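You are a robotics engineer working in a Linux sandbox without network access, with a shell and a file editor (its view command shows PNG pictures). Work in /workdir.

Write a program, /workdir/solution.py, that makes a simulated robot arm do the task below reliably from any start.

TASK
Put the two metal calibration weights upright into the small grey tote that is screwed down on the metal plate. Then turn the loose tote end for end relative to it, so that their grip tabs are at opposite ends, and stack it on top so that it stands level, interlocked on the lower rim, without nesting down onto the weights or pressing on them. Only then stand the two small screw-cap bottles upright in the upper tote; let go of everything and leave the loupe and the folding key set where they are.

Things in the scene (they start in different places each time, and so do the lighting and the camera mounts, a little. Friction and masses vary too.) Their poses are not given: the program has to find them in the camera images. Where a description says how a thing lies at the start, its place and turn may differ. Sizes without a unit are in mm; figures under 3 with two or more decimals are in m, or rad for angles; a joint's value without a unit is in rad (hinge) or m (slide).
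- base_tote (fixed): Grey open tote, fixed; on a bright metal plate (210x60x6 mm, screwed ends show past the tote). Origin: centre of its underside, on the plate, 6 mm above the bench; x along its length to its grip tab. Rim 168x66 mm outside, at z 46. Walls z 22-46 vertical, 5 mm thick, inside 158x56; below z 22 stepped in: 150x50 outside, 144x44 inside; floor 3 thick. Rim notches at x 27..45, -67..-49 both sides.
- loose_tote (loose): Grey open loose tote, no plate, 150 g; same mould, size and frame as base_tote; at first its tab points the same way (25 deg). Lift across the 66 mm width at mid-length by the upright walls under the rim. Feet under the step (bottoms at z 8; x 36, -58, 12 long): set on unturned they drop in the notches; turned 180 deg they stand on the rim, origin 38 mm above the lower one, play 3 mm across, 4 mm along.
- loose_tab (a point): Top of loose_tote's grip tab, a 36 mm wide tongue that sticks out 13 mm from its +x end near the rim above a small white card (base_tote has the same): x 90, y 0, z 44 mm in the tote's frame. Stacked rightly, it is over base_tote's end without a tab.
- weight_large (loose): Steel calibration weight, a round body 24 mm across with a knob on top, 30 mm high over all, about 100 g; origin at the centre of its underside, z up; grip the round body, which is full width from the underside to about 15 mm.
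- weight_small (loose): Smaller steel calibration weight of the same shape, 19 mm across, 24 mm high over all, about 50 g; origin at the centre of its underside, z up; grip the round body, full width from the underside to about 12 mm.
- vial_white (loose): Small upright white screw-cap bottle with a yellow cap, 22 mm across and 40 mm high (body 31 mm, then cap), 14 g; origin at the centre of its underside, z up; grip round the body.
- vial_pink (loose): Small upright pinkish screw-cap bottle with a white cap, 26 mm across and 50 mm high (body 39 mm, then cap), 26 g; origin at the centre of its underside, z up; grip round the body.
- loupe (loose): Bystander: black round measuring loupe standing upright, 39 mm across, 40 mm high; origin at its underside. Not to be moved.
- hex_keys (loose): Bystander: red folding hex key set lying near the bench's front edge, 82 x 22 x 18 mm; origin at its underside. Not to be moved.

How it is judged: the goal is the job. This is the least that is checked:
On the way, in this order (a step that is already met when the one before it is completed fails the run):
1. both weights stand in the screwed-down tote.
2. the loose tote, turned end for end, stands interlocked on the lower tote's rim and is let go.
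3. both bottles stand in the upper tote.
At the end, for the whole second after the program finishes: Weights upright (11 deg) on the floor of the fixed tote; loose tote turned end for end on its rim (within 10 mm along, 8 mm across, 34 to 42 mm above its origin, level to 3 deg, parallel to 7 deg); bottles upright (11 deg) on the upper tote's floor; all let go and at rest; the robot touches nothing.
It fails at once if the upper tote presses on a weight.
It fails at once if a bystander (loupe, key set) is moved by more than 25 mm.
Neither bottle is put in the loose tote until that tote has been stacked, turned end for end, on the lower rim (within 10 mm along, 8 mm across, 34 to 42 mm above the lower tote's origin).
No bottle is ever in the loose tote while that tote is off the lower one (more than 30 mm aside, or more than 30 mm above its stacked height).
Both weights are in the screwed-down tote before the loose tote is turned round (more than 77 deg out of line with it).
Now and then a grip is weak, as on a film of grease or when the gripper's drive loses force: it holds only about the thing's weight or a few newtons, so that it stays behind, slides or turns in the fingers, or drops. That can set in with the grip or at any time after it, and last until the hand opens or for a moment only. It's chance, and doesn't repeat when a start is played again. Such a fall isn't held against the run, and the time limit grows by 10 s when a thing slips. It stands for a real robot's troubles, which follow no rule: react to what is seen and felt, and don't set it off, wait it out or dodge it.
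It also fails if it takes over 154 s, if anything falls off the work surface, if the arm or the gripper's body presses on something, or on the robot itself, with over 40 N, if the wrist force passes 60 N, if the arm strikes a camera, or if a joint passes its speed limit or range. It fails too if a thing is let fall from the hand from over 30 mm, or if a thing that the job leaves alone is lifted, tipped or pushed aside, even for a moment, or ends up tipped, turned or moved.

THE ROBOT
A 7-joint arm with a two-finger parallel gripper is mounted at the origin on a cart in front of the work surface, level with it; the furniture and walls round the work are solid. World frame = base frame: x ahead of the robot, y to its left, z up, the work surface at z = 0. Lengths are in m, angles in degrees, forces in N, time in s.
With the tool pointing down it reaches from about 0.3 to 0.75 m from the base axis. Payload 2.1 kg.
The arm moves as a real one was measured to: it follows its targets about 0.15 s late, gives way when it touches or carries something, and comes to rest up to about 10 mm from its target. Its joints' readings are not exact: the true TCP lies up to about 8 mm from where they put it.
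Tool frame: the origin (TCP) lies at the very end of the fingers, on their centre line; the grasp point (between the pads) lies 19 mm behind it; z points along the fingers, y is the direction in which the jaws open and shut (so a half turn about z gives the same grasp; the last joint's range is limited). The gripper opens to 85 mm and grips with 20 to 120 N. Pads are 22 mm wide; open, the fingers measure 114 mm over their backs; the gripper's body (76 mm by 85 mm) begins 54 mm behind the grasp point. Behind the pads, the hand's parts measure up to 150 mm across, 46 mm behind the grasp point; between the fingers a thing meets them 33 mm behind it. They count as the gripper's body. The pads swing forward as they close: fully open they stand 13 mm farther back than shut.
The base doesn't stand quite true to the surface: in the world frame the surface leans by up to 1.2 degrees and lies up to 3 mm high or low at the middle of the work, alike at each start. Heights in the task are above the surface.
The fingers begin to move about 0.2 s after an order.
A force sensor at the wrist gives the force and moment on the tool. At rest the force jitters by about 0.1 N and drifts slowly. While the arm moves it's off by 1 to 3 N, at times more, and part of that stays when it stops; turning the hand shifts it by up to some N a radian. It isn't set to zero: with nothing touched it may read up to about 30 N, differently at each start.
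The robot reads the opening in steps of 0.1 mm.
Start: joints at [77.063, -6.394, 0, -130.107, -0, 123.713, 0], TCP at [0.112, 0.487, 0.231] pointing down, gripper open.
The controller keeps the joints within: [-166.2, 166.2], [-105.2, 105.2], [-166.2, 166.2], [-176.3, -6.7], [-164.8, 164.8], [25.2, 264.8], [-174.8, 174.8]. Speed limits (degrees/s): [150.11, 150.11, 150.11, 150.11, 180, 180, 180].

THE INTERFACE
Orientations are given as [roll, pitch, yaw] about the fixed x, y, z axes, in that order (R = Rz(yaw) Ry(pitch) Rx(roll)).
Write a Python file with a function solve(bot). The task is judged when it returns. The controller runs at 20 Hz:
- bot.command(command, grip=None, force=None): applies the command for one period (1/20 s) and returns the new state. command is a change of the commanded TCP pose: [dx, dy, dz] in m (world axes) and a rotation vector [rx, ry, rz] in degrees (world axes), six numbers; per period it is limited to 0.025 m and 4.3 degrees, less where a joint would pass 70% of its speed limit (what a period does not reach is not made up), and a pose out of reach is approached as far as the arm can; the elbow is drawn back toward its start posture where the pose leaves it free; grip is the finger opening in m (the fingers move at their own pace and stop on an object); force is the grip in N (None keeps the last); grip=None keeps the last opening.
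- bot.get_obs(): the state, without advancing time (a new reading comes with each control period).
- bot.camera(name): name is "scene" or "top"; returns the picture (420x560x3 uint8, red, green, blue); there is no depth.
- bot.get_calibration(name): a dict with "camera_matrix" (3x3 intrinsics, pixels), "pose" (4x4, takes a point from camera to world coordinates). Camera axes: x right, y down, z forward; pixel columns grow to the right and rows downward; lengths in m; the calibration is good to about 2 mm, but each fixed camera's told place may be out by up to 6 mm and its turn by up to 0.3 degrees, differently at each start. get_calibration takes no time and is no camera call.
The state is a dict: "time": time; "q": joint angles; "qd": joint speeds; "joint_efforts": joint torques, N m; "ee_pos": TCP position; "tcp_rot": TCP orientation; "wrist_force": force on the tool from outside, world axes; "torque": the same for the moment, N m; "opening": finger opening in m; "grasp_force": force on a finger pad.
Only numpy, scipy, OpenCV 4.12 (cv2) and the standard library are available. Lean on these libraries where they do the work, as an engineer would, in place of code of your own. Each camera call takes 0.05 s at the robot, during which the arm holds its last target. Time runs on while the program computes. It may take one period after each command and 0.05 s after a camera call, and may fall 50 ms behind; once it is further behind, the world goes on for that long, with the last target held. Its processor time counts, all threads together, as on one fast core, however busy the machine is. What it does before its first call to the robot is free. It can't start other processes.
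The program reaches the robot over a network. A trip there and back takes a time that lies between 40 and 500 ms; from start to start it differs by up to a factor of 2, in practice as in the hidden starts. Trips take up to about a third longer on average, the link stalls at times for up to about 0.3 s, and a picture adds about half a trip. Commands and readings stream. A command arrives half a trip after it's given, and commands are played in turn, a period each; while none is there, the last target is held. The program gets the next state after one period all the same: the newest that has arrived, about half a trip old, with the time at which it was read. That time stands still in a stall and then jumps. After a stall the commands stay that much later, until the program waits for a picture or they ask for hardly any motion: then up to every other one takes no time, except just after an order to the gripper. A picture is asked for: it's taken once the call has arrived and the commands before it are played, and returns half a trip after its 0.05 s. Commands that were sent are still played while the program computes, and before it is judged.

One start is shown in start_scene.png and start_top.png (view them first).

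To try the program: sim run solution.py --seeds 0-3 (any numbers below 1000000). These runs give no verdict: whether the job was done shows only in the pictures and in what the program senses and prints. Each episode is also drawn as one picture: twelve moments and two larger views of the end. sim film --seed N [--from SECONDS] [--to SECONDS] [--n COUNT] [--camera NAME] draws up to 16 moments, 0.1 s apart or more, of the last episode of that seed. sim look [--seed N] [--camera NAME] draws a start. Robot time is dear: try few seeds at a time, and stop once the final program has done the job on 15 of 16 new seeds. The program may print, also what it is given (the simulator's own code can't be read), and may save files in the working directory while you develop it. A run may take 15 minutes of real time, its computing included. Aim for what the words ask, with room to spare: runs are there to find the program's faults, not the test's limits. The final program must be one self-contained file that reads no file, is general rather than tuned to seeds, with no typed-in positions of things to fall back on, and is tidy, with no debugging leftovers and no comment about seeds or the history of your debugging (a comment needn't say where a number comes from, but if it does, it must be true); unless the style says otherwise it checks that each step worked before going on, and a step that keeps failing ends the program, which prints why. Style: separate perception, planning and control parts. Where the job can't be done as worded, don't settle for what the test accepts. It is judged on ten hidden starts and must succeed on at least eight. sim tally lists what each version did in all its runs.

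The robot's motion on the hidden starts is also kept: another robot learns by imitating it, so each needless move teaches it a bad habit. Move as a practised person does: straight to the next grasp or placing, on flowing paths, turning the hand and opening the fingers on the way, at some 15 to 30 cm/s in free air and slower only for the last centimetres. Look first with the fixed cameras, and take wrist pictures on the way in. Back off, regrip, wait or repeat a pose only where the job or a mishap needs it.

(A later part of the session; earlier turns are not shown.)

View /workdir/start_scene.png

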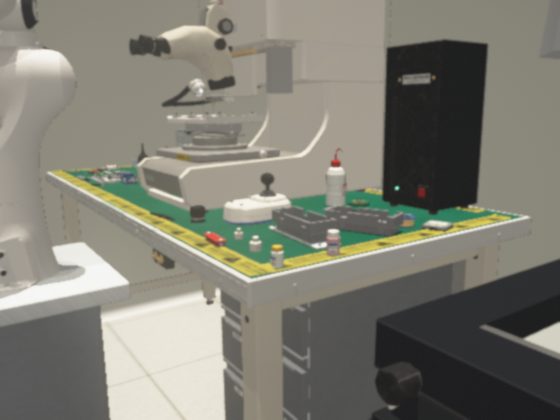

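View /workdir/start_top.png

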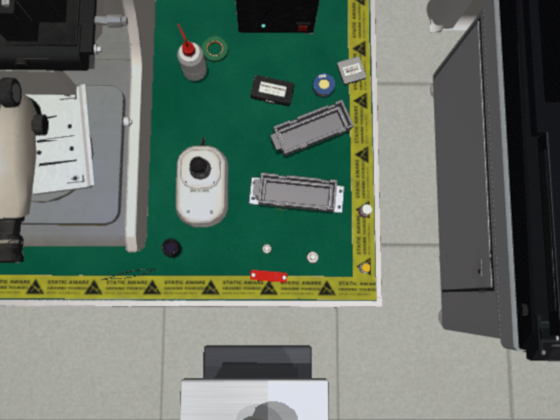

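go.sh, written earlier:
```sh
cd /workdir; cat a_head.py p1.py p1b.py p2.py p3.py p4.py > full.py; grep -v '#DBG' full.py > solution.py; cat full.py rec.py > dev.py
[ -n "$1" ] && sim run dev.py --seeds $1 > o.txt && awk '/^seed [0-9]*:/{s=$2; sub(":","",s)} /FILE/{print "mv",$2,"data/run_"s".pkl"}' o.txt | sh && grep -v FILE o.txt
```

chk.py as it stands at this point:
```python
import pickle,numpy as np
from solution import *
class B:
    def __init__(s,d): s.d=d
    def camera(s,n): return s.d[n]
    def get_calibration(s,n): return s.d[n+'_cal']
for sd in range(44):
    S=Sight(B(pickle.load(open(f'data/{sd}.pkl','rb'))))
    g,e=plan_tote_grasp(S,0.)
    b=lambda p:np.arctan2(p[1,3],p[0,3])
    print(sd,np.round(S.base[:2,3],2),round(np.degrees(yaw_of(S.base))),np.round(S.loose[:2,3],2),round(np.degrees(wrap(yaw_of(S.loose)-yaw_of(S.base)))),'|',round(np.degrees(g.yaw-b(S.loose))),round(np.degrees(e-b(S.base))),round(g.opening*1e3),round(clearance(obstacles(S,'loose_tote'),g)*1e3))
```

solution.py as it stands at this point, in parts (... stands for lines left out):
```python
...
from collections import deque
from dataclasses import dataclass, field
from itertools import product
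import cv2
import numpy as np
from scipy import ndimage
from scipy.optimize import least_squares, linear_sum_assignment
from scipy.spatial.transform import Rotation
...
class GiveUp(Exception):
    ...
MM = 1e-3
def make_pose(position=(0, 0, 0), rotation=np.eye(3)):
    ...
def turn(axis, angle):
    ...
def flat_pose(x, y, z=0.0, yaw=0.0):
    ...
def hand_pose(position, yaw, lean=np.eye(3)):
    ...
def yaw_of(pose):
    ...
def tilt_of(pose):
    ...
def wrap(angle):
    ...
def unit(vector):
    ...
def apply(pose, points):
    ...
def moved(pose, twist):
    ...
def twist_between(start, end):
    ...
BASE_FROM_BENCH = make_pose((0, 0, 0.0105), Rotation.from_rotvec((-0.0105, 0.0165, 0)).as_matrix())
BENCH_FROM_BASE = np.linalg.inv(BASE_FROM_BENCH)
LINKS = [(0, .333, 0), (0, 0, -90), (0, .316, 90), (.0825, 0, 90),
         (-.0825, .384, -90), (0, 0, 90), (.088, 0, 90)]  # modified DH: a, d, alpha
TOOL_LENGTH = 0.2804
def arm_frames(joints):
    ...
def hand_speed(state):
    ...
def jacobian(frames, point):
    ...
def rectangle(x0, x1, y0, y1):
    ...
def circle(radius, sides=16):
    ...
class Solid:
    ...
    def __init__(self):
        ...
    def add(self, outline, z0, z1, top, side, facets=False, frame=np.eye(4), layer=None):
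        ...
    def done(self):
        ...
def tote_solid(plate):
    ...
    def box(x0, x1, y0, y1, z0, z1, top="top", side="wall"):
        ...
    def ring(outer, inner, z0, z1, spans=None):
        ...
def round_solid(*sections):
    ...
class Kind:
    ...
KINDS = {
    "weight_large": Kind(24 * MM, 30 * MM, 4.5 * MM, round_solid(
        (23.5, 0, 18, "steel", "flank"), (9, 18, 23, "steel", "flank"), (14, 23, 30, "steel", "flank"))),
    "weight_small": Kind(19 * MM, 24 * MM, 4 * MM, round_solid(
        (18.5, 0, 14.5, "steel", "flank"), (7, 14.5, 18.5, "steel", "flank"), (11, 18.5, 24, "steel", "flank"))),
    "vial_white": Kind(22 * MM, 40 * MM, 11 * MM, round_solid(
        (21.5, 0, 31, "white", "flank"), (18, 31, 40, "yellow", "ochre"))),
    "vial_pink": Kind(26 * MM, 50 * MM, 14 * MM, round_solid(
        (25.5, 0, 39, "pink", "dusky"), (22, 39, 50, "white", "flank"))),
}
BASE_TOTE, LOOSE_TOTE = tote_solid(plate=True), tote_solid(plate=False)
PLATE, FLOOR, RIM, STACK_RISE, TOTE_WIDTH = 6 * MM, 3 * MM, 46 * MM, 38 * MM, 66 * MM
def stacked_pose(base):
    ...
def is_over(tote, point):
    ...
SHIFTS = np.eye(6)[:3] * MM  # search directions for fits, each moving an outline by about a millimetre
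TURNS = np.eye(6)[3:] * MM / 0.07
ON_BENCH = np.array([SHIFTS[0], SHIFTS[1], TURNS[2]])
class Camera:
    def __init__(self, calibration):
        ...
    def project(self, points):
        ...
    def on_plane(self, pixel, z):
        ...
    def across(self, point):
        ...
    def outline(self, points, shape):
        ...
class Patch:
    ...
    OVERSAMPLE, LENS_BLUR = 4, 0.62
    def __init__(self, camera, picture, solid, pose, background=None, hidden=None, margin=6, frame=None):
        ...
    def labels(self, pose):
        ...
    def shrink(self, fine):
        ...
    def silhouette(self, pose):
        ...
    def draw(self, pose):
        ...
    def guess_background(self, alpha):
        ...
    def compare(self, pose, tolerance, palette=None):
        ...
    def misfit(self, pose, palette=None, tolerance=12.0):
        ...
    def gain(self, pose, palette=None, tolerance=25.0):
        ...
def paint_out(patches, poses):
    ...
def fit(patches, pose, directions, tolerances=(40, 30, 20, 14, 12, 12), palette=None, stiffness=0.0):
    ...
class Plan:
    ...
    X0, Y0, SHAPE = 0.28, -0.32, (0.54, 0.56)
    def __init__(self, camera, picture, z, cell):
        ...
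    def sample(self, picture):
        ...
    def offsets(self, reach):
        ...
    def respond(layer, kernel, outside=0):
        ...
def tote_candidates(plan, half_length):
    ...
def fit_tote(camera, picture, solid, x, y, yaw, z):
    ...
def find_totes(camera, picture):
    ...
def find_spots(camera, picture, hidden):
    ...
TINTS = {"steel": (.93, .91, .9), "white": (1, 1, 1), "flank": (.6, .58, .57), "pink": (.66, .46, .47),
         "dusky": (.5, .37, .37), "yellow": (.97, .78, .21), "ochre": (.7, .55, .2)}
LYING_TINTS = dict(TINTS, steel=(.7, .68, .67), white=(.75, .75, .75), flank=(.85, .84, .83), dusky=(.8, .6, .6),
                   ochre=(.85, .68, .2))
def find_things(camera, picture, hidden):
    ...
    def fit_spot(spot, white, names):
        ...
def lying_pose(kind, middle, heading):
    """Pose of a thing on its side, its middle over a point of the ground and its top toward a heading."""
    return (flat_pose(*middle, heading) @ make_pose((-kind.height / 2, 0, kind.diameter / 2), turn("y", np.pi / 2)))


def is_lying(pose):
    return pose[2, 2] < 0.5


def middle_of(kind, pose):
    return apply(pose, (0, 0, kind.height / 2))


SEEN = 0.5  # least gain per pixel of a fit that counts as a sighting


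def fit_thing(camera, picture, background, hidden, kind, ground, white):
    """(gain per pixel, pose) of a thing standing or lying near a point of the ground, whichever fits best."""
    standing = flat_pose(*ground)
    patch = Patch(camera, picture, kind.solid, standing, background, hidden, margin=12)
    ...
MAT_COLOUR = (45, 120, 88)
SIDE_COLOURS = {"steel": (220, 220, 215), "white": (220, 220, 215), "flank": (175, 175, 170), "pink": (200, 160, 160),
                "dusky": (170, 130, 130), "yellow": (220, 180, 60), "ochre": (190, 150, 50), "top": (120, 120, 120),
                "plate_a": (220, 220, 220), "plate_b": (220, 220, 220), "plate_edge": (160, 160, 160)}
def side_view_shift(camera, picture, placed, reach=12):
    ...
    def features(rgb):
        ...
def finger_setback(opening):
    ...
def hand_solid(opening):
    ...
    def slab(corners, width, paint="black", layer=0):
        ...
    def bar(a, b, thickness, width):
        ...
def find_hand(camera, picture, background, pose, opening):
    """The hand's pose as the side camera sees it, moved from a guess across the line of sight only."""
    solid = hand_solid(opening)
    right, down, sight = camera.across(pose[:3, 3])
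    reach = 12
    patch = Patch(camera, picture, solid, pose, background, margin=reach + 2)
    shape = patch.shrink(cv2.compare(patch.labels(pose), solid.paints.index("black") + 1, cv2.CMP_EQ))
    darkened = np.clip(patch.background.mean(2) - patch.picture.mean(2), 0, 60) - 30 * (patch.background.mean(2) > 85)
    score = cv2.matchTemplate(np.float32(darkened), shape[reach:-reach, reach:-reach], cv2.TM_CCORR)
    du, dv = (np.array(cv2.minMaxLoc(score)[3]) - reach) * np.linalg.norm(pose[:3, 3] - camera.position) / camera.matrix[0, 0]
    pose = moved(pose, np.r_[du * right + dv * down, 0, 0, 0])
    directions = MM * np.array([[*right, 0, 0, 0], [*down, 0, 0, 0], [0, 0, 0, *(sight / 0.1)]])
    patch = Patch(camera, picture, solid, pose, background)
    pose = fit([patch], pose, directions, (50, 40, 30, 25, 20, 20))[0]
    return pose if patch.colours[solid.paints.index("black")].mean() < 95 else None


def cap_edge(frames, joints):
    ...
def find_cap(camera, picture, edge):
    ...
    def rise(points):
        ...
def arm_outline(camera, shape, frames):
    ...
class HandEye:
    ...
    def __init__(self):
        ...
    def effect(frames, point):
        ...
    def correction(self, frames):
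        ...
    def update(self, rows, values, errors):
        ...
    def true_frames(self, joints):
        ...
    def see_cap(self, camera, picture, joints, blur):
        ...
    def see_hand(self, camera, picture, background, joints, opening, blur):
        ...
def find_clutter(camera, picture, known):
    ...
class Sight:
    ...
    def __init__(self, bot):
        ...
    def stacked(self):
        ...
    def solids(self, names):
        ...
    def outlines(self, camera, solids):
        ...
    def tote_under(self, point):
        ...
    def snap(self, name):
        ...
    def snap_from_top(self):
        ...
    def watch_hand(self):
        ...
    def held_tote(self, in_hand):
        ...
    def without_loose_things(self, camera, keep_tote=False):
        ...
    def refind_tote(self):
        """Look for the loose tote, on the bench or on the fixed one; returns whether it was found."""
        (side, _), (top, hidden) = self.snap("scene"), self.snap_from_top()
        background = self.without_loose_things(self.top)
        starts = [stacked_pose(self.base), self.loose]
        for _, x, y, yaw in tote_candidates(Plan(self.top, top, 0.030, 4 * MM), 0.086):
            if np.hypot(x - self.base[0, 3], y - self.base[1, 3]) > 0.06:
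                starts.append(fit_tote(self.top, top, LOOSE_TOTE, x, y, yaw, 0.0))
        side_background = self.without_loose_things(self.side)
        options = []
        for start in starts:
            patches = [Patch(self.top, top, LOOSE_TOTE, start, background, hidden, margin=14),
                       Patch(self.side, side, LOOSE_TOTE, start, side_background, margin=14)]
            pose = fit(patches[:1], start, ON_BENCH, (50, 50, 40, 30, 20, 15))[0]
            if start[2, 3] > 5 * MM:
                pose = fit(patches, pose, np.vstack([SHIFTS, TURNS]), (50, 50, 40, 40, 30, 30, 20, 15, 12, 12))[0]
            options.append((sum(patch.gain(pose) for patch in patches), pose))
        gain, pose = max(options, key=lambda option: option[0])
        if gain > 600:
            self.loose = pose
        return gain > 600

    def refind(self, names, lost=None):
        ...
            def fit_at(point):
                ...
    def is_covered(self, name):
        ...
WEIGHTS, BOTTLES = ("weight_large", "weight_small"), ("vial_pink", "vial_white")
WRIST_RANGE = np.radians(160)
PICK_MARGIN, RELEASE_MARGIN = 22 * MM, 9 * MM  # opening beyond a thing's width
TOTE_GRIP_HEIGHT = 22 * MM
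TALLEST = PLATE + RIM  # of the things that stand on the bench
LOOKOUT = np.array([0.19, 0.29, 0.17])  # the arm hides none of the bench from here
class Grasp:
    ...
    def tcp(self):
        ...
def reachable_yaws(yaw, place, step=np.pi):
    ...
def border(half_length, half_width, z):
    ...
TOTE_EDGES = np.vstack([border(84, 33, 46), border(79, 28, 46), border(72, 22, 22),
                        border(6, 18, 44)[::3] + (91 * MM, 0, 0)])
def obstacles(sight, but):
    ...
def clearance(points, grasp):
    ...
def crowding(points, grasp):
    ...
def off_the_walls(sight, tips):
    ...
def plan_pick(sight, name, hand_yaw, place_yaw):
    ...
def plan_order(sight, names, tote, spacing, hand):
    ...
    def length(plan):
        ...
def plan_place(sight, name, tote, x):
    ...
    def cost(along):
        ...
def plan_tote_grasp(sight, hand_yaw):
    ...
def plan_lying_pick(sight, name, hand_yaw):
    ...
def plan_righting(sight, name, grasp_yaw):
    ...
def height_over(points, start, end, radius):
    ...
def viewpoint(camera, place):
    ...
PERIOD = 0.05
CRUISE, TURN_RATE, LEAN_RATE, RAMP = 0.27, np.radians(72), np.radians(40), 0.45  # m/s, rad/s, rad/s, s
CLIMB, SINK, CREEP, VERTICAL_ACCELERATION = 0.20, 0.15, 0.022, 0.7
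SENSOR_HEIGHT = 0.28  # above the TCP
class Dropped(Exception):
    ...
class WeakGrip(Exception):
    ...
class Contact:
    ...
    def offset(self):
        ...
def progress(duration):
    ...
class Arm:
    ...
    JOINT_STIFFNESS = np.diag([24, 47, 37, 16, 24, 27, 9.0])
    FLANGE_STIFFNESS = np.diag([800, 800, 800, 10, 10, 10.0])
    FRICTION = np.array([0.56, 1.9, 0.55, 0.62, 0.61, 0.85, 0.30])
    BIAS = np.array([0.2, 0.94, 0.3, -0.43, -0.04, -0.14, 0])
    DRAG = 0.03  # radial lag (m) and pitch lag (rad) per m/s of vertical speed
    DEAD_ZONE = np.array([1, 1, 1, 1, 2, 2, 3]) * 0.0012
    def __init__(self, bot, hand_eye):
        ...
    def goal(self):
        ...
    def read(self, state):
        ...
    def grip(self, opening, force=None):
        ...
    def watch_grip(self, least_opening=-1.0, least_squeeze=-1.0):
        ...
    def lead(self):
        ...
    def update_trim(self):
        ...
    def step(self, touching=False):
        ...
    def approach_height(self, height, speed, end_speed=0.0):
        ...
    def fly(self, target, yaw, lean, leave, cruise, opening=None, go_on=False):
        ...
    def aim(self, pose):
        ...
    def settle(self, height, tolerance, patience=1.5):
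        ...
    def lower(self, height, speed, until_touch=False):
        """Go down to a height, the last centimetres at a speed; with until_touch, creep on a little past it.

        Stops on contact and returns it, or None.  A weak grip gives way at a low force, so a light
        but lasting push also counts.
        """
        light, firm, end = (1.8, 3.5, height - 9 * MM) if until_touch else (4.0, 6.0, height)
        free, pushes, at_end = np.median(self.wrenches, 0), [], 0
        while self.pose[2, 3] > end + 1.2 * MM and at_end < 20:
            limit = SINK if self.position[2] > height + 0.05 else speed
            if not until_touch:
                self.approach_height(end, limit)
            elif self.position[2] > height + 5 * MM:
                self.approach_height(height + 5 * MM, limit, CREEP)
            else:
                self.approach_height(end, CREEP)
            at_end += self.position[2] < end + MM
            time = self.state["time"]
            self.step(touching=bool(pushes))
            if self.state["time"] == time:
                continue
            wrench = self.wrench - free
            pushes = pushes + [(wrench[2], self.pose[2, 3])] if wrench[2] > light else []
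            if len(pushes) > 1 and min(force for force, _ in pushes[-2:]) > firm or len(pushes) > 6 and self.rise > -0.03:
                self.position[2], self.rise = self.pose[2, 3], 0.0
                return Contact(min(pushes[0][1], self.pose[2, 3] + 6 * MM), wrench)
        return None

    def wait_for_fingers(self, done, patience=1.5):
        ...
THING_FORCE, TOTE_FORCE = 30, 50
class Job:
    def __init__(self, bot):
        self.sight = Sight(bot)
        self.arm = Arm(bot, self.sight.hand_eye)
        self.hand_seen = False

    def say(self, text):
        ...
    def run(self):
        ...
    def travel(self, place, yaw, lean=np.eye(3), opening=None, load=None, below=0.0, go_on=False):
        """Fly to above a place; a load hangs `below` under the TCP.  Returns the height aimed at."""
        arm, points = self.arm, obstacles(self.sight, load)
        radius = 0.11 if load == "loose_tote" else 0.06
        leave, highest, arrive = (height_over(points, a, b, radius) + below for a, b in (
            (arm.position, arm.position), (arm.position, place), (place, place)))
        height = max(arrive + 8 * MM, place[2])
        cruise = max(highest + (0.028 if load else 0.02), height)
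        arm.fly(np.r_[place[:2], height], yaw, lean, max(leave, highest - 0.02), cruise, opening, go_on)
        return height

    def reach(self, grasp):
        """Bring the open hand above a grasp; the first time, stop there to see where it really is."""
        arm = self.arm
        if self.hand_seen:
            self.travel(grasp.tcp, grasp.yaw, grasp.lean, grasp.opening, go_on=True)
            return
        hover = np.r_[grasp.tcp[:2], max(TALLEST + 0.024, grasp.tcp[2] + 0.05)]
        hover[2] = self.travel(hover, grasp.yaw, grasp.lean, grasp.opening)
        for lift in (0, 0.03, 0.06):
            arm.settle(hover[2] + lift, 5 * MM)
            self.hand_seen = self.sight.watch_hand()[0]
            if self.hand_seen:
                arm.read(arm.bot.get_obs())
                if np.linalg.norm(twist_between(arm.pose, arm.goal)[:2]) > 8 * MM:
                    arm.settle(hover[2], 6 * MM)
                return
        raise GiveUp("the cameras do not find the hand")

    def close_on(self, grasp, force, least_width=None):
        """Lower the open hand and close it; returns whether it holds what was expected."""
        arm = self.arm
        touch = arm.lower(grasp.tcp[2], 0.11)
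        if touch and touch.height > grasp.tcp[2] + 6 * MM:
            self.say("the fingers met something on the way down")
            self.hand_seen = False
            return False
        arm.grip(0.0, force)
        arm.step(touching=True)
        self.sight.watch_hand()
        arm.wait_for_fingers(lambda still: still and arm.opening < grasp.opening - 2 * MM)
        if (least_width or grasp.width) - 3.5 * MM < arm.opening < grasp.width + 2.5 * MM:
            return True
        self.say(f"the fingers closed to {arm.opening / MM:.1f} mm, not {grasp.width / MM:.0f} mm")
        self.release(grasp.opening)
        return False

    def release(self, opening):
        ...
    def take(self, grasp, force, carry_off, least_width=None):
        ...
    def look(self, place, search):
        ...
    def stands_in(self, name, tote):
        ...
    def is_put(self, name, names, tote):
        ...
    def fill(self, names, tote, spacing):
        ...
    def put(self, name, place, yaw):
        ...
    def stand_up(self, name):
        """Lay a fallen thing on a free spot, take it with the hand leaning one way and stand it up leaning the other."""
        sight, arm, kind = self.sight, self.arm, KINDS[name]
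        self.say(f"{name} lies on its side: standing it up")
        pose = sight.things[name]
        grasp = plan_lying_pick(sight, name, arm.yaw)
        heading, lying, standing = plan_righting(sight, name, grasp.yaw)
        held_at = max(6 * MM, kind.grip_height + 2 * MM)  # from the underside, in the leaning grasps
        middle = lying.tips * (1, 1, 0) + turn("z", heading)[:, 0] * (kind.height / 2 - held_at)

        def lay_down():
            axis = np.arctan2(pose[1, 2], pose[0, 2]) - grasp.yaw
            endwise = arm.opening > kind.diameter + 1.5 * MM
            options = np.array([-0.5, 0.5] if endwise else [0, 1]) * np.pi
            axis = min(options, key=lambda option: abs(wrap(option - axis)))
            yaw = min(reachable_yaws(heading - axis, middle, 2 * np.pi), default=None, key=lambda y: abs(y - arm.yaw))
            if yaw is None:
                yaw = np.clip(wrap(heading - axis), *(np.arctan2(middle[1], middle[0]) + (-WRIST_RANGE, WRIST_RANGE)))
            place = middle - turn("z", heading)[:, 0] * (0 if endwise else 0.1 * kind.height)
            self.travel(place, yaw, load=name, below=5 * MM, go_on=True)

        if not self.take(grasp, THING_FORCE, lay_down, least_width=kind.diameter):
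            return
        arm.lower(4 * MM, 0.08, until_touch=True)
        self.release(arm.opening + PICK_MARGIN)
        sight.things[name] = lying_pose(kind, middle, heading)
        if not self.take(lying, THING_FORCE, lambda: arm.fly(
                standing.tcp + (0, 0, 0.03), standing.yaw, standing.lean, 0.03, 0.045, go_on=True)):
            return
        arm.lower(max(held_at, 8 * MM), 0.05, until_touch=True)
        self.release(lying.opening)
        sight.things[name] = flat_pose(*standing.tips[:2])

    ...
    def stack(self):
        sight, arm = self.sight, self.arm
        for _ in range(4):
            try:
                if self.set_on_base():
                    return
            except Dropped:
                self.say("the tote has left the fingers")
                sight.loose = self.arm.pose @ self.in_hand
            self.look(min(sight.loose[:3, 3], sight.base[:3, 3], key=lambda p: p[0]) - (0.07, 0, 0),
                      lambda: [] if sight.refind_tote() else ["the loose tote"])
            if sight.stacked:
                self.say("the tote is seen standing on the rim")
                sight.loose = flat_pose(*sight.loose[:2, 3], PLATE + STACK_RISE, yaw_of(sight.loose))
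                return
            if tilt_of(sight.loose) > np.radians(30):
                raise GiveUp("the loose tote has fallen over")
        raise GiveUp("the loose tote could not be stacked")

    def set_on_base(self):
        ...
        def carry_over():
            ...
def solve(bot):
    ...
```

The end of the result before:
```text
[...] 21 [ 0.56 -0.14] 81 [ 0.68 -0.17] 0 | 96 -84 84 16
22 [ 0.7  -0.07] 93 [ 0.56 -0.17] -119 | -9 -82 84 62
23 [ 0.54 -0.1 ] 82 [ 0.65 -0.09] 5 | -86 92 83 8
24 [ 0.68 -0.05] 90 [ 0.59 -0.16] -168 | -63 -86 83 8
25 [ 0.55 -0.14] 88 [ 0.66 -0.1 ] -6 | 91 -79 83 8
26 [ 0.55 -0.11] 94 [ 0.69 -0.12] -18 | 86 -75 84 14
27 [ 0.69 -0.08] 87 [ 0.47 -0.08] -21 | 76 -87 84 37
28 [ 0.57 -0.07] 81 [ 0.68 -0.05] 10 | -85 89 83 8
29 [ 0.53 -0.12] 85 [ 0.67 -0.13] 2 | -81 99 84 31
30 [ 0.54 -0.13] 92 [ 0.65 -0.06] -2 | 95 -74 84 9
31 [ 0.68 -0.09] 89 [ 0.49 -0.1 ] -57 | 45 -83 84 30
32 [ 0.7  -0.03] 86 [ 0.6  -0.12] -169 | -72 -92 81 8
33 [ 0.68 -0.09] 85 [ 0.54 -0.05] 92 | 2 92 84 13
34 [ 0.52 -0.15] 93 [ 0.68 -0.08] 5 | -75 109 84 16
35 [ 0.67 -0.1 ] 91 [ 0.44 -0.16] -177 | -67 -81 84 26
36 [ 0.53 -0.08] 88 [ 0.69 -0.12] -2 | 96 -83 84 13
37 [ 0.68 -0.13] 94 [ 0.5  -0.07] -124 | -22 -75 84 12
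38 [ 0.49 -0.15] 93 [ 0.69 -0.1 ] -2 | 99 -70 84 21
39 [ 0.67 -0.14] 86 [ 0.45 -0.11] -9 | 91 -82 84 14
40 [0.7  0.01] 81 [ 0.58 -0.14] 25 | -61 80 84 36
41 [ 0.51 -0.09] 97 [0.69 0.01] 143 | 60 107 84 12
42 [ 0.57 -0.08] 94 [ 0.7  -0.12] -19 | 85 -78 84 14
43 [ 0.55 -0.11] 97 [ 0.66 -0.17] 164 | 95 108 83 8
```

```bash
cd /workdir && export OPENBLAS_NUM_THREADS=1; python3 - <<'E'
import re
s=open('p4.py').read()
s=s.replace("""        self.hand_seen = False

    def say""","""        self.hand_seen = False  # whether the cameras have placed the hand since the last surprise
        self.drawn_back = False  # whether the arm stands clear of the cameras' view
        self.in_hand = np.eye(4)  # the carried tote's pose in the tool frame

    def say""")
s=s.replace("""        arm, points = self.arm, obstacles(self.sight, load)
        radius""","""        arm, points = self.arm, obstacles(self.sight, load)
        self.drawn_back = False
        radius""")
s=s.replace("""        arm = self.arm
        for spot in (viewpoint(self.sight.top, place), LOOKOUT):
            yaw = np.clip(arm.yaw, -1.4, 1.9) if spot is LOOKOUT else arm.yaw
            arm.settle(self.travel(spot, yaw), 0.01)
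""","""        arm = self.arm
        if self.drawn_back and not search():
            return
        for spot in (viewpoint(self.sight.top, place), LOOKOUT):
            yaw = np.clip(arm.yaw, -1.4, 1.9) if spot is LOOKOUT else arm.yaw
            arm.settle(self.travel(spot, yaw), 0.01)
            self.drawn_back = True
""")
s=s.replace("""                sight.loose = self.arm.pose @ self.in_hand
""","""                sight.loose = arm.pose @ self.in_hand
""")
s=s.replace("""["the loose tote"])
            if sight.stacked:""","""["the loose tote"])
            sight.refind(BOTTLES)
            if sight.stacked:""")
s=s.replace('''        """Lay a fallen thing on a free spot, take it with the hand leaning one way and stand it up leaning the other."""''','''        """Lay a fallen thing on a free spot, take it with the hand leaning and lean over to stand it up."""''')
open('p4.py','w').write(s)
s=open('p1b.py').read()
s=s.replace("starts = [stacked_pose(self.base), self.loose]","starts = [stacked_pose(self.base)] + ([] if self.stacked else [self.loose])")
open('p1b.py','w').write(s)
s=open('p1.py').read()
s=s.replace("SEEN = 0.5 ","SEEN = 0.4 ")
s=s.replace("""    du, dv = (np.array(cv2.minMaxLoc(score)[3]) - reach) * np.linalg.norm(pose[:3, 3] - camera.position) / camera.matrix[0, 0]
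""","""    pixel_size = np.linalg.norm(pose[:3, 3] - camera.position) / camera.matrix[0, 0]
    du, dv = (np.array(cv2.minMaxLoc(score)[3]) - reach) * pixel_size
""")
s=s.replace("""    return (flat_pose(*middle, heading) @ make_pose((-kind.height / 2, 0, kind.diameter / 2), turn("y", np.pi / 2)))""","""    return flat_pose(*middle, heading) @ make_pose((-kind.height / 2, 0, kind.diameter / 2), turn("y", np.pi / 2))""")
open('p1.py','w').write(s)
s=open('p3.py').read()
s=s.replace("""            if len(pushes) > 1 and min(force for force, _ in pushes[-2:]) > firm or len(pushes) > 6 and self.rise > -0.03:
""","""            is_firm = len(pushes) > 1 and min(force for force, _ in pushes[-2:]) > firm
            if is_firm or len(pushes) > 6 and self.rise > -0.03:
""")
open('p3.py','w').write(s)
E
echo "{16:(0,'over'),17:(3,'mid'),18:(1,'lift')}" > fault.txt; bash go.sh; awk 'length>120' solution.py
python3 - <<'E'
import pickle,numpy as np,cv2
from solution import *
class B:
    def __init__(s,d): s.d=d
    def camera(s,n): return s.d[n]
    def get_calibration(s,n): return s.d[n+'_cal']
T=[]
for sd in (4,6,15,17,19,24,32,35,43):
    d=pickle.load(open(f'data/{sd}.pkl','rb'));S=Sight(B(d))
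    c=S.top.project((S.base[:3,3]+S.loose[:3,3])/2);o=c-(90,75)
    im=cv2.resize(cv2.getRectSubPix(d['top'],(181,151),tuple(c)),None,fx=3,fy=3,interpolation=cv2.INTER_CUBIC)
    for p in(S.base,S.loose):
        cv2.circle(im,tuple(np.int32((S.top.project(apply(p,(.09,0,.044)))-o+.5)*3)),22,(255,0,0),1)
    T.append(im)
cv2.imwrite('u.png',np.vstack([np.hstack(T[i:i+3]) for i in(0,3,6)])[...,::-1])
E
```

View /workdir/u.png

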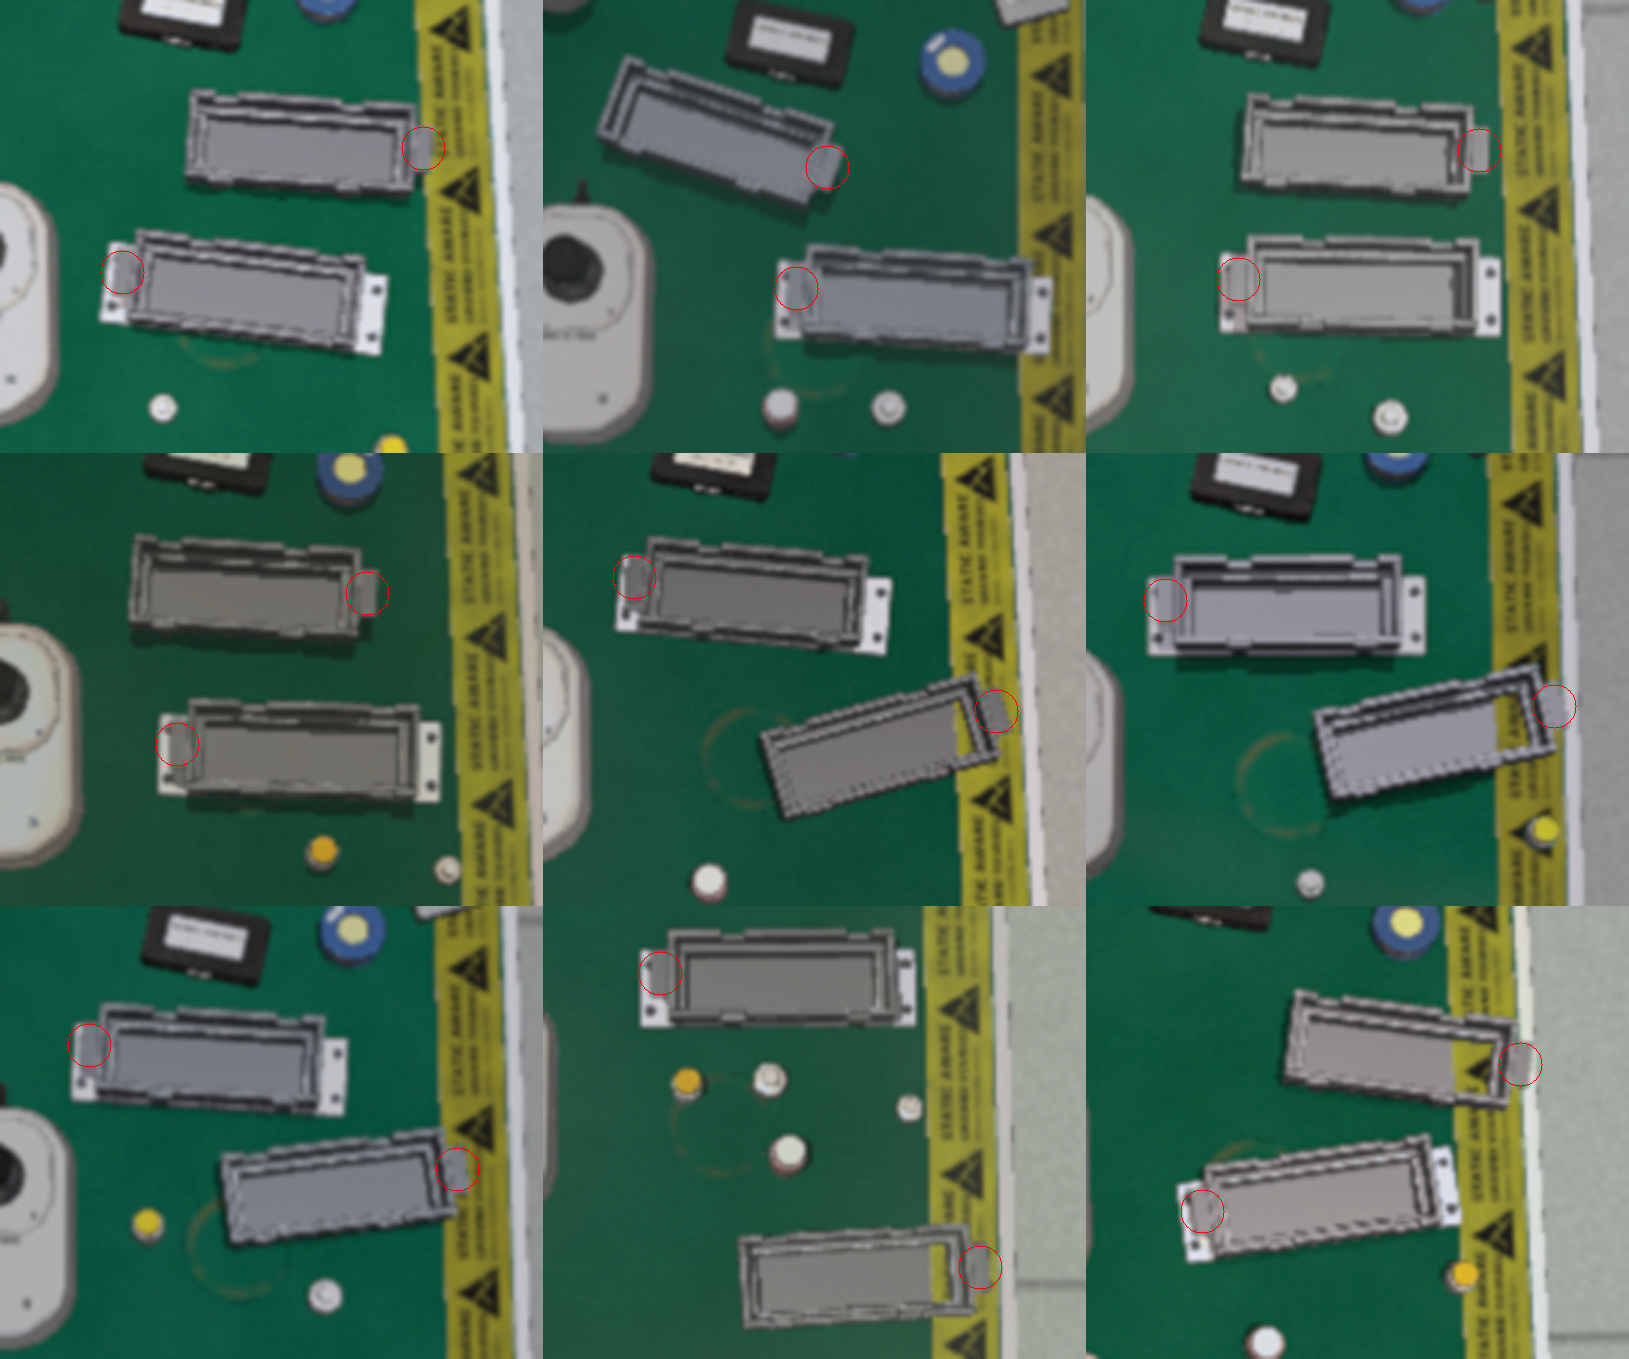

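```bash
cd /workdir && bash go.sh 16-18 | grep -v -e surprise -e ' at \[' -e printed
```

```text
seed 16: ran (48.12 s, 2.22 s of it while the program computed)
  peaks (forces smoothed over 0.04 s; joint_speed as a share of its limit): {'wrist_N': 8.83, 'joint_speed': 0.41}
    6.2 grip 0.0225 29 [ 1.5  0.3 -0.4]
    INJECT (0, 'over') 7.9417
      9.0 s  weight_large has left the fingers
       fit [ 0.43  -0.183  0.   ] [ 2.81 -1.37 -1.26 -1.45 -1.46 -1.41 -1.31 -1.32 -1.31]
      refind vial_pink 2.81 [ 0.43  -0.183  0.   ] [0. 0. 1.]
       fit [ 0.429 -0.055  0.   ] [3.42 2.28 2.3  2.25 2.26 2.25 2.3  2.26 2.28]
      refind weight_small 3.42 [ 0.429 -0.056  0.   ] [0. 0. 1.]
       fit [ 0.405 -0.246  0.   ] [ 1.1  -1.56 -1.21 -1.   -1.38 -1.91 -1.21 -1.06 -1.23]
      refind vial_white 1.1 [ 0.405 -0.247  0.   ] [0. 0. 1.]
       fit [0.419 0.05  0.   ] [-3.28 -3.95 -3.96 -3.86 -3.75 -3.95 -3.97 -3.89 -3.84]
       fit [ 0.689 -0.129  0.009] [0.9  0.46 0.29 0.38 0.6  0.69 0.74 0.45 0.39]
      refind weight_large 0.9 [ 0.688 -0.129  0.009] [0. 0. 1.]
    16.2 grip 0.0172 29 [ 1.9  0.  -0.7]
    19.1 put -1.4 [-0.2 -0.2 -1.4]
     19.6 s  weight_small set down and felt on the floor
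    22.8 grip 0.0652 59 [ 2.2  0.5 -1.5]
    held [ 0.6 -2.3  0.5] [0. 0. 0. 0. 0. 0.]
    share [0.4 0.1]
    28.4 stack -2.3 [ 0.3  0.  -2.3  0.9 -0.8  1.7] [-12. -35.   0.]
     28.9 s  tote stacked and felt to be seated
    32.4 grip 0.0206 30 [ 1.5 -0.2 -0.5]
    35.7 put -1.5 [ 0.3  0.4 -1.4]
     36.2 s  vial_white set down and felt on the floor
    39.6 grip 0.0249 30 [ 1.8 -0.7  0. ]
    42.7 put -0.7 [ 0.1 -0.6 -0.7]
     43.3 s  vial_pink set down and felt on the floor
       fit [ 0.681 -0.087  0.047] [ 1.63 -0.06 -0.41 -0.41 -0.24 -0.73 -0.46 -0.43  0.27]
      refind vial_pink 1.63 [ 0.68  -0.088  0.047] [0. 0. 1.]
       fit [ 0.678 -0.144  0.047] [ 0.9  -0.14 -0.33 -1.1  -1.14 -1.32 -1.32 -0.71 -0.23]
      refind vial_white 0.9 [ 0.678 -0.145  0.047] [0. 0. 1.]
       tote 3424 [ 0.  -1.3 -2.3 -2.4 14.2 -2.4]
       tote -2826 [ -111.    227.6   -44.     -0.     -0.  -1905.5]
     45.1 s  done: the stack and both bottles are seen in place
seed 17: ran (65.67 s, 3.11 s of it while the program computed)
  peaks (forces smoothed over 0.04 s; joint_speed as a share of its limit): {'wrist_N': 10.91, 'joint_speed': 0.64}
    6.3 grip 0.0225 29 [ 1.7  0.2 -1.2]
    8.8 put -1.7 [-0.1 -0.2 -1.7]
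      9.2 s  weight_large set down and felt on the floor
    11.8 grip 0.0173 30 [ 1.5 -0.3 -0.8]
    14.4 put -1.2 [-0.2  0.7 -1.2]
     14.8 s  weight_small set down and felt on the floor
    18.1 grip 0.0652 59 [ 3.  -1.1  0.1]
    held [-1.2 -0.6  0.5] [0. 0. 0. 0. 0. 0.]
    share [-0.9 -0.2]
    21.9 stack -1.8 [ 1.2 -0.1 -1.9  0.4 -1.1  1. ] [-1. 27.  0.]
     22.3 s  tote stacked and felt to be seated
    25.7 grip 0.0249 30 [ 2.  -0.3 -0.7]
    INJECT (3, 'mid') 26.4167
     27.2 s  vial_pink has left the fingers
       fit [ 0.482 -0.108  0.   ] [ 2.07 -1.17 -1.14 -1.26 -1.25 -1.28 -1.17 -1.19 -1.11]
      refind vial_white 2.07 [ 0.482 -0.108  0.   ] [0. 0. 1.]
       fit [0.413 0.084 0.   ] [-2.52 -3.42 -3.53 -3.51 -3.32 -3.36 -3.43 -3.41 -3.28]
       fit [0.521 0.05  0.   ] [1.96 3.2  1.6  1.19 1.59 2.96 1.7  0.78 1.83]
       fit [0.545 0.048 0.   ] [1.72 3.8  1.83 0.46 2.65 3.35 1.59 0.26 3.  ]
      refind vial_pink 3.8 [0.509 0.051 0.013] [ 1.   -0.06  0.  ]
     29.5 s  vial_pink lies on its side: standing it up
    33.9 grip 0.0495 31 [ 0.4 -0.2 -1.8]
    42.1 grip 0.0246 32 [ 1.8 -0.9 -0.6]
       fit [ 0.482 -0.108  0.   ] [ 2.14 -1.08 -1.08 -1.16 -1.16 -1.19 -1.09 -1.08 -0.99]
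      refind vial_white 2.14 [ 0.482 -0.108  0.   ] [0. 0. 1.]
       fit [ 0.445 -0.02   0.   ] [ 2.62 -1.07 -1.05 -1.11 -1.28 -1.26 -1.28 -1.19 -1.26]
       fit [ 0.447 -0.016  0.   ] [ 2.62 -1.21 -1.28 -1.2  -1.24 -1.24 -1.28 -1.19 -1.21]
      refind vial_pink 2.62 [ 0.446 -0.016  0.   ] [0. 0. 1.]
    52.3 grip 0.0247 30 [ 2.   0.2 -1.5]
    54.9 put -2.1 [ 0.8 -0.2 -2.1]
     55.3 s  vial_pink set down and felt on the floor
    58.3 grip 0.0206 30 [ 2.1 -0.  -0.4]
    60.9 put -0.8 [ 0.8 -0.4 -0.9]
     61.2 s  vial_white set down and felt on the floor
       fit [ 0.556 -0.065  0.047] [ 1.33 -0.38 -0.25 -0.32 -0.32 -0.79 -0.37 -0.33 -0.03]
      refind vial_pink 1.33 [ 0.555 -0.065  0.047] [0. 0. 1.]
       fit [ 0.553 -0.13   0.047] [ 0.77 -0.51 -0.64 -0.8  -0.96 -0.95 -0.91 -0.69 -0.38]
      refind vial_white 0.77 [ 0.552 -0.13   0.047] [0. 0. 1.]
       tote 3022 [-0.2 -1.3 -1.7 -6.4 26.  -2.6]
       tote -3086 [   7.3  218.   -44.     0.     0.  1213.2]
     62.8 s  done: the stack and both bottles are seen in place
seed 18: ran (87.3 s, 5.08 s of it while the program computed)
  peaks (forces smoothed over 0.04 s; joint_speed as a share of its limit): {'wrist_N': 24.87, 'joint_speed': 0.49}
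    6.8 grip 0.0172 30 [ 1.7  0.7 -0.8]
    9.9 put -1.3 [-0.6  0.1 -1.3]
     10.3 s  weight_small set down and felt on the floor
    13.3 grip 0.0223 30 [ 1.1 -0.1 -1.2]
    INJECT (1, 'lift') 13.4833
     14.3 s  weight_large has left the fingers
       fit [ 0.438 -0.083  0.   ] [-0. -0. -0. -0. -0. -0. -0. -0. -0.]
       fit [ 0.563 -0.05   0.   ] [ 1.89 -0.62 -1.07 -1.11 -0.59 -0.55 -1.05 -1.02 -0.58]
      refind vial_pink 1.89 [ 0.559 -0.048  0.   ] [0. 0. 1.]
       fit [ 0.703 -0.021  0.009] [1.02 0.51 0.56 0.56 0.53 0.45 0.56 0.54 0.57]
      refind weight_small 1.02 [ 0.7   -0.02   0.009] [0. 0. 1.]
       fit [0.524 0.029 0.   ] [ 2.48 -0.67 -0.76 -0.99 -1.   -1.03 -1.08 -1.   -0.84]
      refind vial_white 2.48 [0.524 0.029 0.   ] [0. 0. 1.]
       fit [ 0.583 -0.058  0.   ] [-1.19 -0.97 -1.7  -1.78 -2.22 -2.15 -1.9  -1.89 -0.98]
      refind weight_large -0.97 [ 0.559 -0.049  0.012] [ 0.96 -0.29  0.  ]
       fit [ 0.559 -0.048  0.   ] [ 1.9  -0.47 -1.03 -1.09 -0.71 -0.65 -1.09 -1.05 -0.48]
      refind vial_pink 1.9 [ 0.558 -0.048  0.   ] [0. 0. 1.]
       fit [ 0.7   -0.02   0.009] [1.02 0.52 0.55 0.58 0.54 0.49 0.56 0.56 0.57]
      refind weight_small 1.02 [ 0.701 -0.02   0.009] [0. 0. 1.]
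       fit [0.524 0.029 0.   ] [ 2.51 -0.67 -0.75 -0.98 -1.01 -1.01 -1.06 -0.96 -0.86]
      refind vial_white 2.51 [0.524 0.029 0.   ] [0. 0. 1.]
       fit [ 0.583 -0.058  0.   ] [-1.18 -0.99 -1.78 -1.82 -2.19 -2.16 -1.88 -1.85 -0.98]
       fit [ 0.44  -0.084  0.   ] [3.11 1.99 1.98 2.01 2.2  2.22 2.04 1.99 1.92]
      refind weight_large 3.11 [ 0.441 -0.084  0.   ] [0. 0. 1.]
    22.9 grip 0.025 34 [ 1.4 -0.1 -1. ]
    26.1 put -1.7 [-0.  -0.2 -1.7]
     26.4 s  weight_large set down and felt on the floor
    29.0 grip 0.0652 59 [ 3.1 -1.9  0.6]
    held [-1.3  1.  -0.2] [0. 0. 0. 0. 0. 0.]
    share [-0.8 -0.2]
    33.1 stack 14.4 [ 0.6 -0.1 14.3  0.8 -2.6 -2.3] [-13. -16.   0.]
     33.1 s  the tote caught on the rim: shifting away from the contact
    34.1 stack 14.1 [ 0.6 -0.2 14.   0.9 -4.1 -3.1] [-20.  -9.   0.]
     34.1 s  the tote caught on the rim: shifting away from the contact
    34.2 stack 13.9 [-0.6  0.6 13.9  0.8 -3.9 -4.3] [-16. -12.   0.]
     34.2 s  the tote caught on the rim: shifting away from the contact
    35.4 stack 13.8 [ 0.4  0.1 13.6 -2.2  1.1 -1.4] [-32. -19.   0.]
     35.4 s  the tote caught on the rim: shifting away from the contact
    36.8 stack 13.5 [ 0.3  0.  13.2  3.3 -1.1 -5.1] [-19. -16.   0.]
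     36.8 s  the tote caught on the rim: shifting away from the contact
    39.0 stack 13.2 [-0.2  0.  13.1  0.4  0.8  0. ] [-22. -56.   0.]
     39.0 s  the tote caught on the rim: shifting away from the contact
     39.4 s  tote set down, but not as expected
       tote 3187 [   7.9  -10.    10.7   28.9 -123.7  -36.9]
       tote 3885 [  9.5  -4.7  13.1  71.7  48.3 -22.8]
       tote -2938 [ -135.9   114.2   -44.     -0.     -0.  -1713.1]
       fit [ 0.558 -0.048  0.   ] [ 1.82  0.74 -1.09  0.74  1.18  0.8  -1.19  0.14  1.44]
      refind vial_pink 1.82 [ 0.558 -0.048  0.   ] [0. 0. 1.]
       fit [0.524 0.029 0.   ] [0. 0. 0. 0. 0. 0. 0. 0. 0.]
      refind vial_white 0.0 [0.524 0.029 0.   ] [0. 0. 1.]
    45.3 grip 0.0653 55 [ 2.2 -0.1 -2.2]
    held [-0.3  0.3 -0.1] [0. 0. 0. 0. 0. 0.]
    share [-0.2 -0. ]
    47.8 stack 13.5 [ 0.7 -0.9 10.2 -2.6 -3.3  0.7] [-15. -13.   0.]
     47.8 s  the tote caught on the rim: shifting away from the contact
    48.0 stack 10.2 [-0.7 -0.3 10.2 -2.6 -4.2  0.5] [-19.  -8.   0.]
     48.0 s  the tote caught on the rim: shifting away from the contact
    49.0 stack 10.1 [ 0.2 -0.5 10.  -1.8  0.3 -1.3] [ -9. -13.   0.]
     49.0 s  the tote caught on the rim: shifting away from the contact
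    51.0 stack 10.1 [-1.3 -0.3 10.1 -0.8  4.5 -2.2] [-15. -24.   0.]
     51.0 s  the tote caught on the rim: shifting away from the contact
    53.2 stack 11.4 [-3.   0.2 10.2  0.1  8.9 -2.3] [10. -6.  0.]
     53.2 s  the tote caught on the rim: shifting away from the contact
    55.4 stack 10.5 [-3.5  0.  10.4  0.5  8.5 -2.6] [22.  4.  0.]
     55.4 s  the tote caught on the rim: shifting away from the contact
     55.8 s  tote set down, but not as expected
       tote 3003 [  2.4  -2.3   9.5 149.  -26.8 -30.5]
       tote 3080 [  1.2  -1.3  12.9 174.5 -23.3 -21.8]
       tote -2948 [ -135.9   114.2   -44.     -0.     -0.  -1709.8]
       fit [ 0.558 -0.048  0.   ] [ 1.83  0.8  -1.08  0.83  1.25  0.92 -1.16  0.39  1.49]
      refind vial_pink 1.83 [ 0.558 -0.048  0.   ] [0. 0. 1.]
       fit [0.524 0.029 0.   ] [0. 0. 0. 0. 0. 0. 0. 0. 0.]
      refind vial_white 0.0 [0.524 0.029 0.   ] [0. 0. 1.]
    62.1 grip 0.0652 55 [ 2.   0.1 -2.1]
    held [-5.5 -0.4 -0.6] [  0.   0.  -7. 127. -20.   0.]
    share [-3.6 -0.7]
    65.0 stack 11.4 [ 0.4 -0.8 11.4  2.3 -1.2 -2.4] [-1. -3.  0.]
     65.0 s  the tote caught on the rim: shifting away from the contact
    65.1 stack 11.4 [-0.  -0.7 11.4  2.3 -1.4 -2.3] [-8.  6.  0.]
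     65.1 s  the tote caught on the rim: shifting away from the contact
    65.2 stack 11.3 [ 0.8 -0.6 11.3  2.3 -1.3 -2.4] [-5. -9.  0.]
     65.2 s  the tote caught on the rim: shifting away from the contact
    66.0 stack 11.2 [ 0.2 -0.  11.   2.3 -2.3 -2. ] [ -9. -18.   0.]
     66.0 s  the tote caught on the rim: shifting away from the contact
    67.6 stack 11.2 [ 0.6  0.8 11.   0.9  1.  -2.4] [ -6. -31.   0.]
     67.6 s  the tote caught on the rim: shifting away from the contact
    69.5 stack 11.5 [-0.3 -0.2 11.4  0.5  1.  -3. ] [ -0. -15.   0.]
     69.5 s  the tote caught on the rim: shifting away from the contact
     70.0 s  tote set down, but not as expected
       tote 3058 [   2.8   -8.3   11.3   31.9 -138.7    6.7]
       tote 3714 [  5.2  -2.9  13.2  71.8 -16.3  24.3]
       tote -2934 [ -136.    114.3   -44.     -0.     -0.  -1716. ]
       fit [ 0.558 -0.048  0.   ] [ 1.82  0.84 -1.06  0.83  1.21  0.87 -1.17  0.59  1.5 ]
      refind vial_pink 1.82 [ 0.558 -0.048  0.   ] [0. 0. 1.]
       fit [0.524 0.029 0.   ] [0. 0. 0. 0. 0. 0. 0. 0. 0.]
      refind vial_white 0.0 [0.524 0.029 0.   ] [0. 0. 1.]
    76.0 grip 0.0653 55 [ 1.9  0.2 -2.7]
    held [ 0.6 -0.1  0.4] [0. 0. 0. 0. 0. 0.]
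    share [0.4 0.1]
    78.5 stack 14.5 [ 0.4 -0.1 14.6  0.1 -0.4 -0.8] [  3. -10.   0.]
     78.5 s  the tote caught on the rim: shifting away from the contact
    78.7 stack 14.5 [-1.   0.  14.4  0.2 -0.6 -0.9] [-35.  -5.   0.]
     78.7 s  the tote caught on the rim: shifting away from the contact
    79.6 stack 14.5 [ 0.7  1.  14.4  0.  -3.6 -1.1] [-20.   1.   0.]
     79.6 s  the tote caught on the rim: shifting away from the contact
    81.2 stack 14.3 [ 1.1  0.  14.2  0.1 -3.3 -2.3] [-23.  -8.   0.]
     81.2 s  the tote caught on the rim: shifting away from the contact
    81.3 stack 14.1 [-0.   1.  14.1  0.1 -3.2 -2.2] [-21.  -8.   0.]
     81.3 s  the tote caught on the rim: shifting away from the contact
    82.1 stack 14.1 [-0.4 -0.5 14.   0.   2.   2.6] [-14. -21.   0.]
     82.1 s  the tote caught on the rim: shifting away from the contact
     82.5 s  tote set down, but not as expected
       tote 3040 [  1.3  -4.6   9.3 153.2 -18.8 -35. ]
       tote 3140 [  0.7  -3.3  11.4 184.8 -20.1 -24. ]
       tote -2956 [ -136.    114.2   -44.     -0.     -0.  -1716.7]
       fit [ 0.558 -0.048  0.   ] [ 1.83  0.8  -1.07  0.83  1.22  0.92 -1.17  0.41  1.49]
      refind vial_pink 1.83 [ 0.558 -0.048  0.   ] [0. 0. 1.]
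       fit [0.524 0.029 0.   ] [0. 0. 0. 0. 0. 0. 0. 0. 0.]
      refind vial_white 0.0 [0.524 0.029 0.   ] [0. 0. 1.]
    Stopped: the loose tote could not be stacked
seed 16 drawn, picture: /workdir/pics/film_68_16.png
seed 17 drawn, picture: /workdir/pics/film_68_17.png
seed 18 drawn, picture: /workdir/pics/film_68_18.png
3 run
```

View /workdir/pics/film_68_18.png

```bash
cd /workdir && export OPENBLAS_NUM_THREADS=1; python3 - <<'E'
import pickle,glob,numpy as np
for sd in range(19):
    try: L=pickle.load(open(f'data/run_{sd}.pkl','rb'))
    except Exception: continue
    S=L['steps'];out=[]
    for i,s in enumerate(S):
        if s[1].get('grip')==0:
            z=s[3][2,3]
            j=next((j for j in range(i+1,len(S)) if abs(S[j][3][2,3]-z)>1e-4 or S[j][1].get('grip')),len(S))-1
            out.append(f"{S[j][2]['opening']*1e3:.1f}/{S[j][2]['grasp_force']:.0f}")
    print(sd,*out)
E
```

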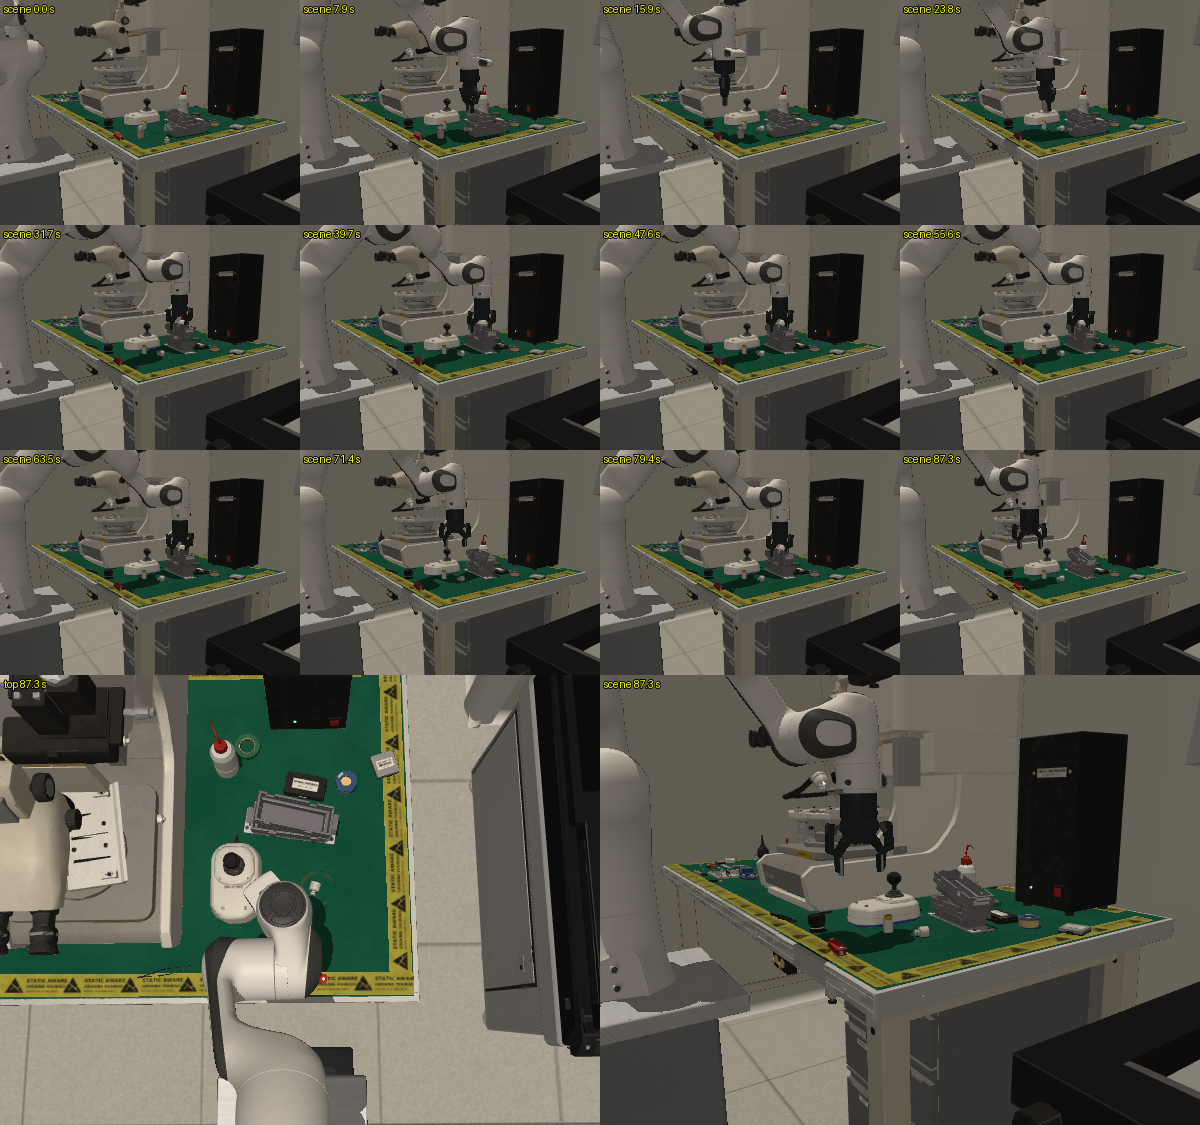

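```text
0 17.2/30 22.5/29 65.2/60 24.7/29 20.5/30
1 22.5/29 17.3/29 65.2/58 24.9/30 20.6/31
2 22.3/29 17.3/30 65.2/59 20.6/31 24.6/30
3 17.0/29 22.3/30 65.2/61 24.7/30 20.6/30
4 22.3/30 17.3/30 65.2/59 20.6/30 24.7/29
5 22.5/29 17.3/30 65.2/59 24.9/29 20.6/30
6 17.3/30 22.5/30 65.3/58 20.7/30 24.7/30
7 22.3/30 17.4/30 17.3/31 65.2/58 24.9/30 20.6/30
8 17.3/30 22.5/30 65.2/59 24.7/29 24.7/30 20.6/30
9 17.3/30 22.5/30 65.2/58 20.5/31 24.9/30
10 22.6/29 17.4/30 65.2/59 20.6/30 24.9/30
11 17.3/30 22.3/30 65.3/58 25.0/30 20.6/31
12 17.2/30 17.3/30 22.3/30 65.2/58 24.7/29 20.5/30 20.5/31
13 18.4/8 17.2/30 22.5/30 65.2/59 65.2/59 24.7/30 0.0/0 39.2/37 20.5/32 20.6/30
14 17.2/30 22.5/29 65.2/59 65.2/59 24.9/30 24.9/30 20.6/30
15 17.2/30 22.5/30 65.2/60 20.5/31 24.7/30
16 22.5/29 17.2/29 65.2/59 20.6/30 24.9/30
17 22.5/29 17.3/30 65.2/59 24.9/30 49.5/31 24.6/32 24.7/30 20.6/30
18 17.2/30 22.3/30 25.0/34 65.2/59 65.3/55 65.2/55 65.3/55
```

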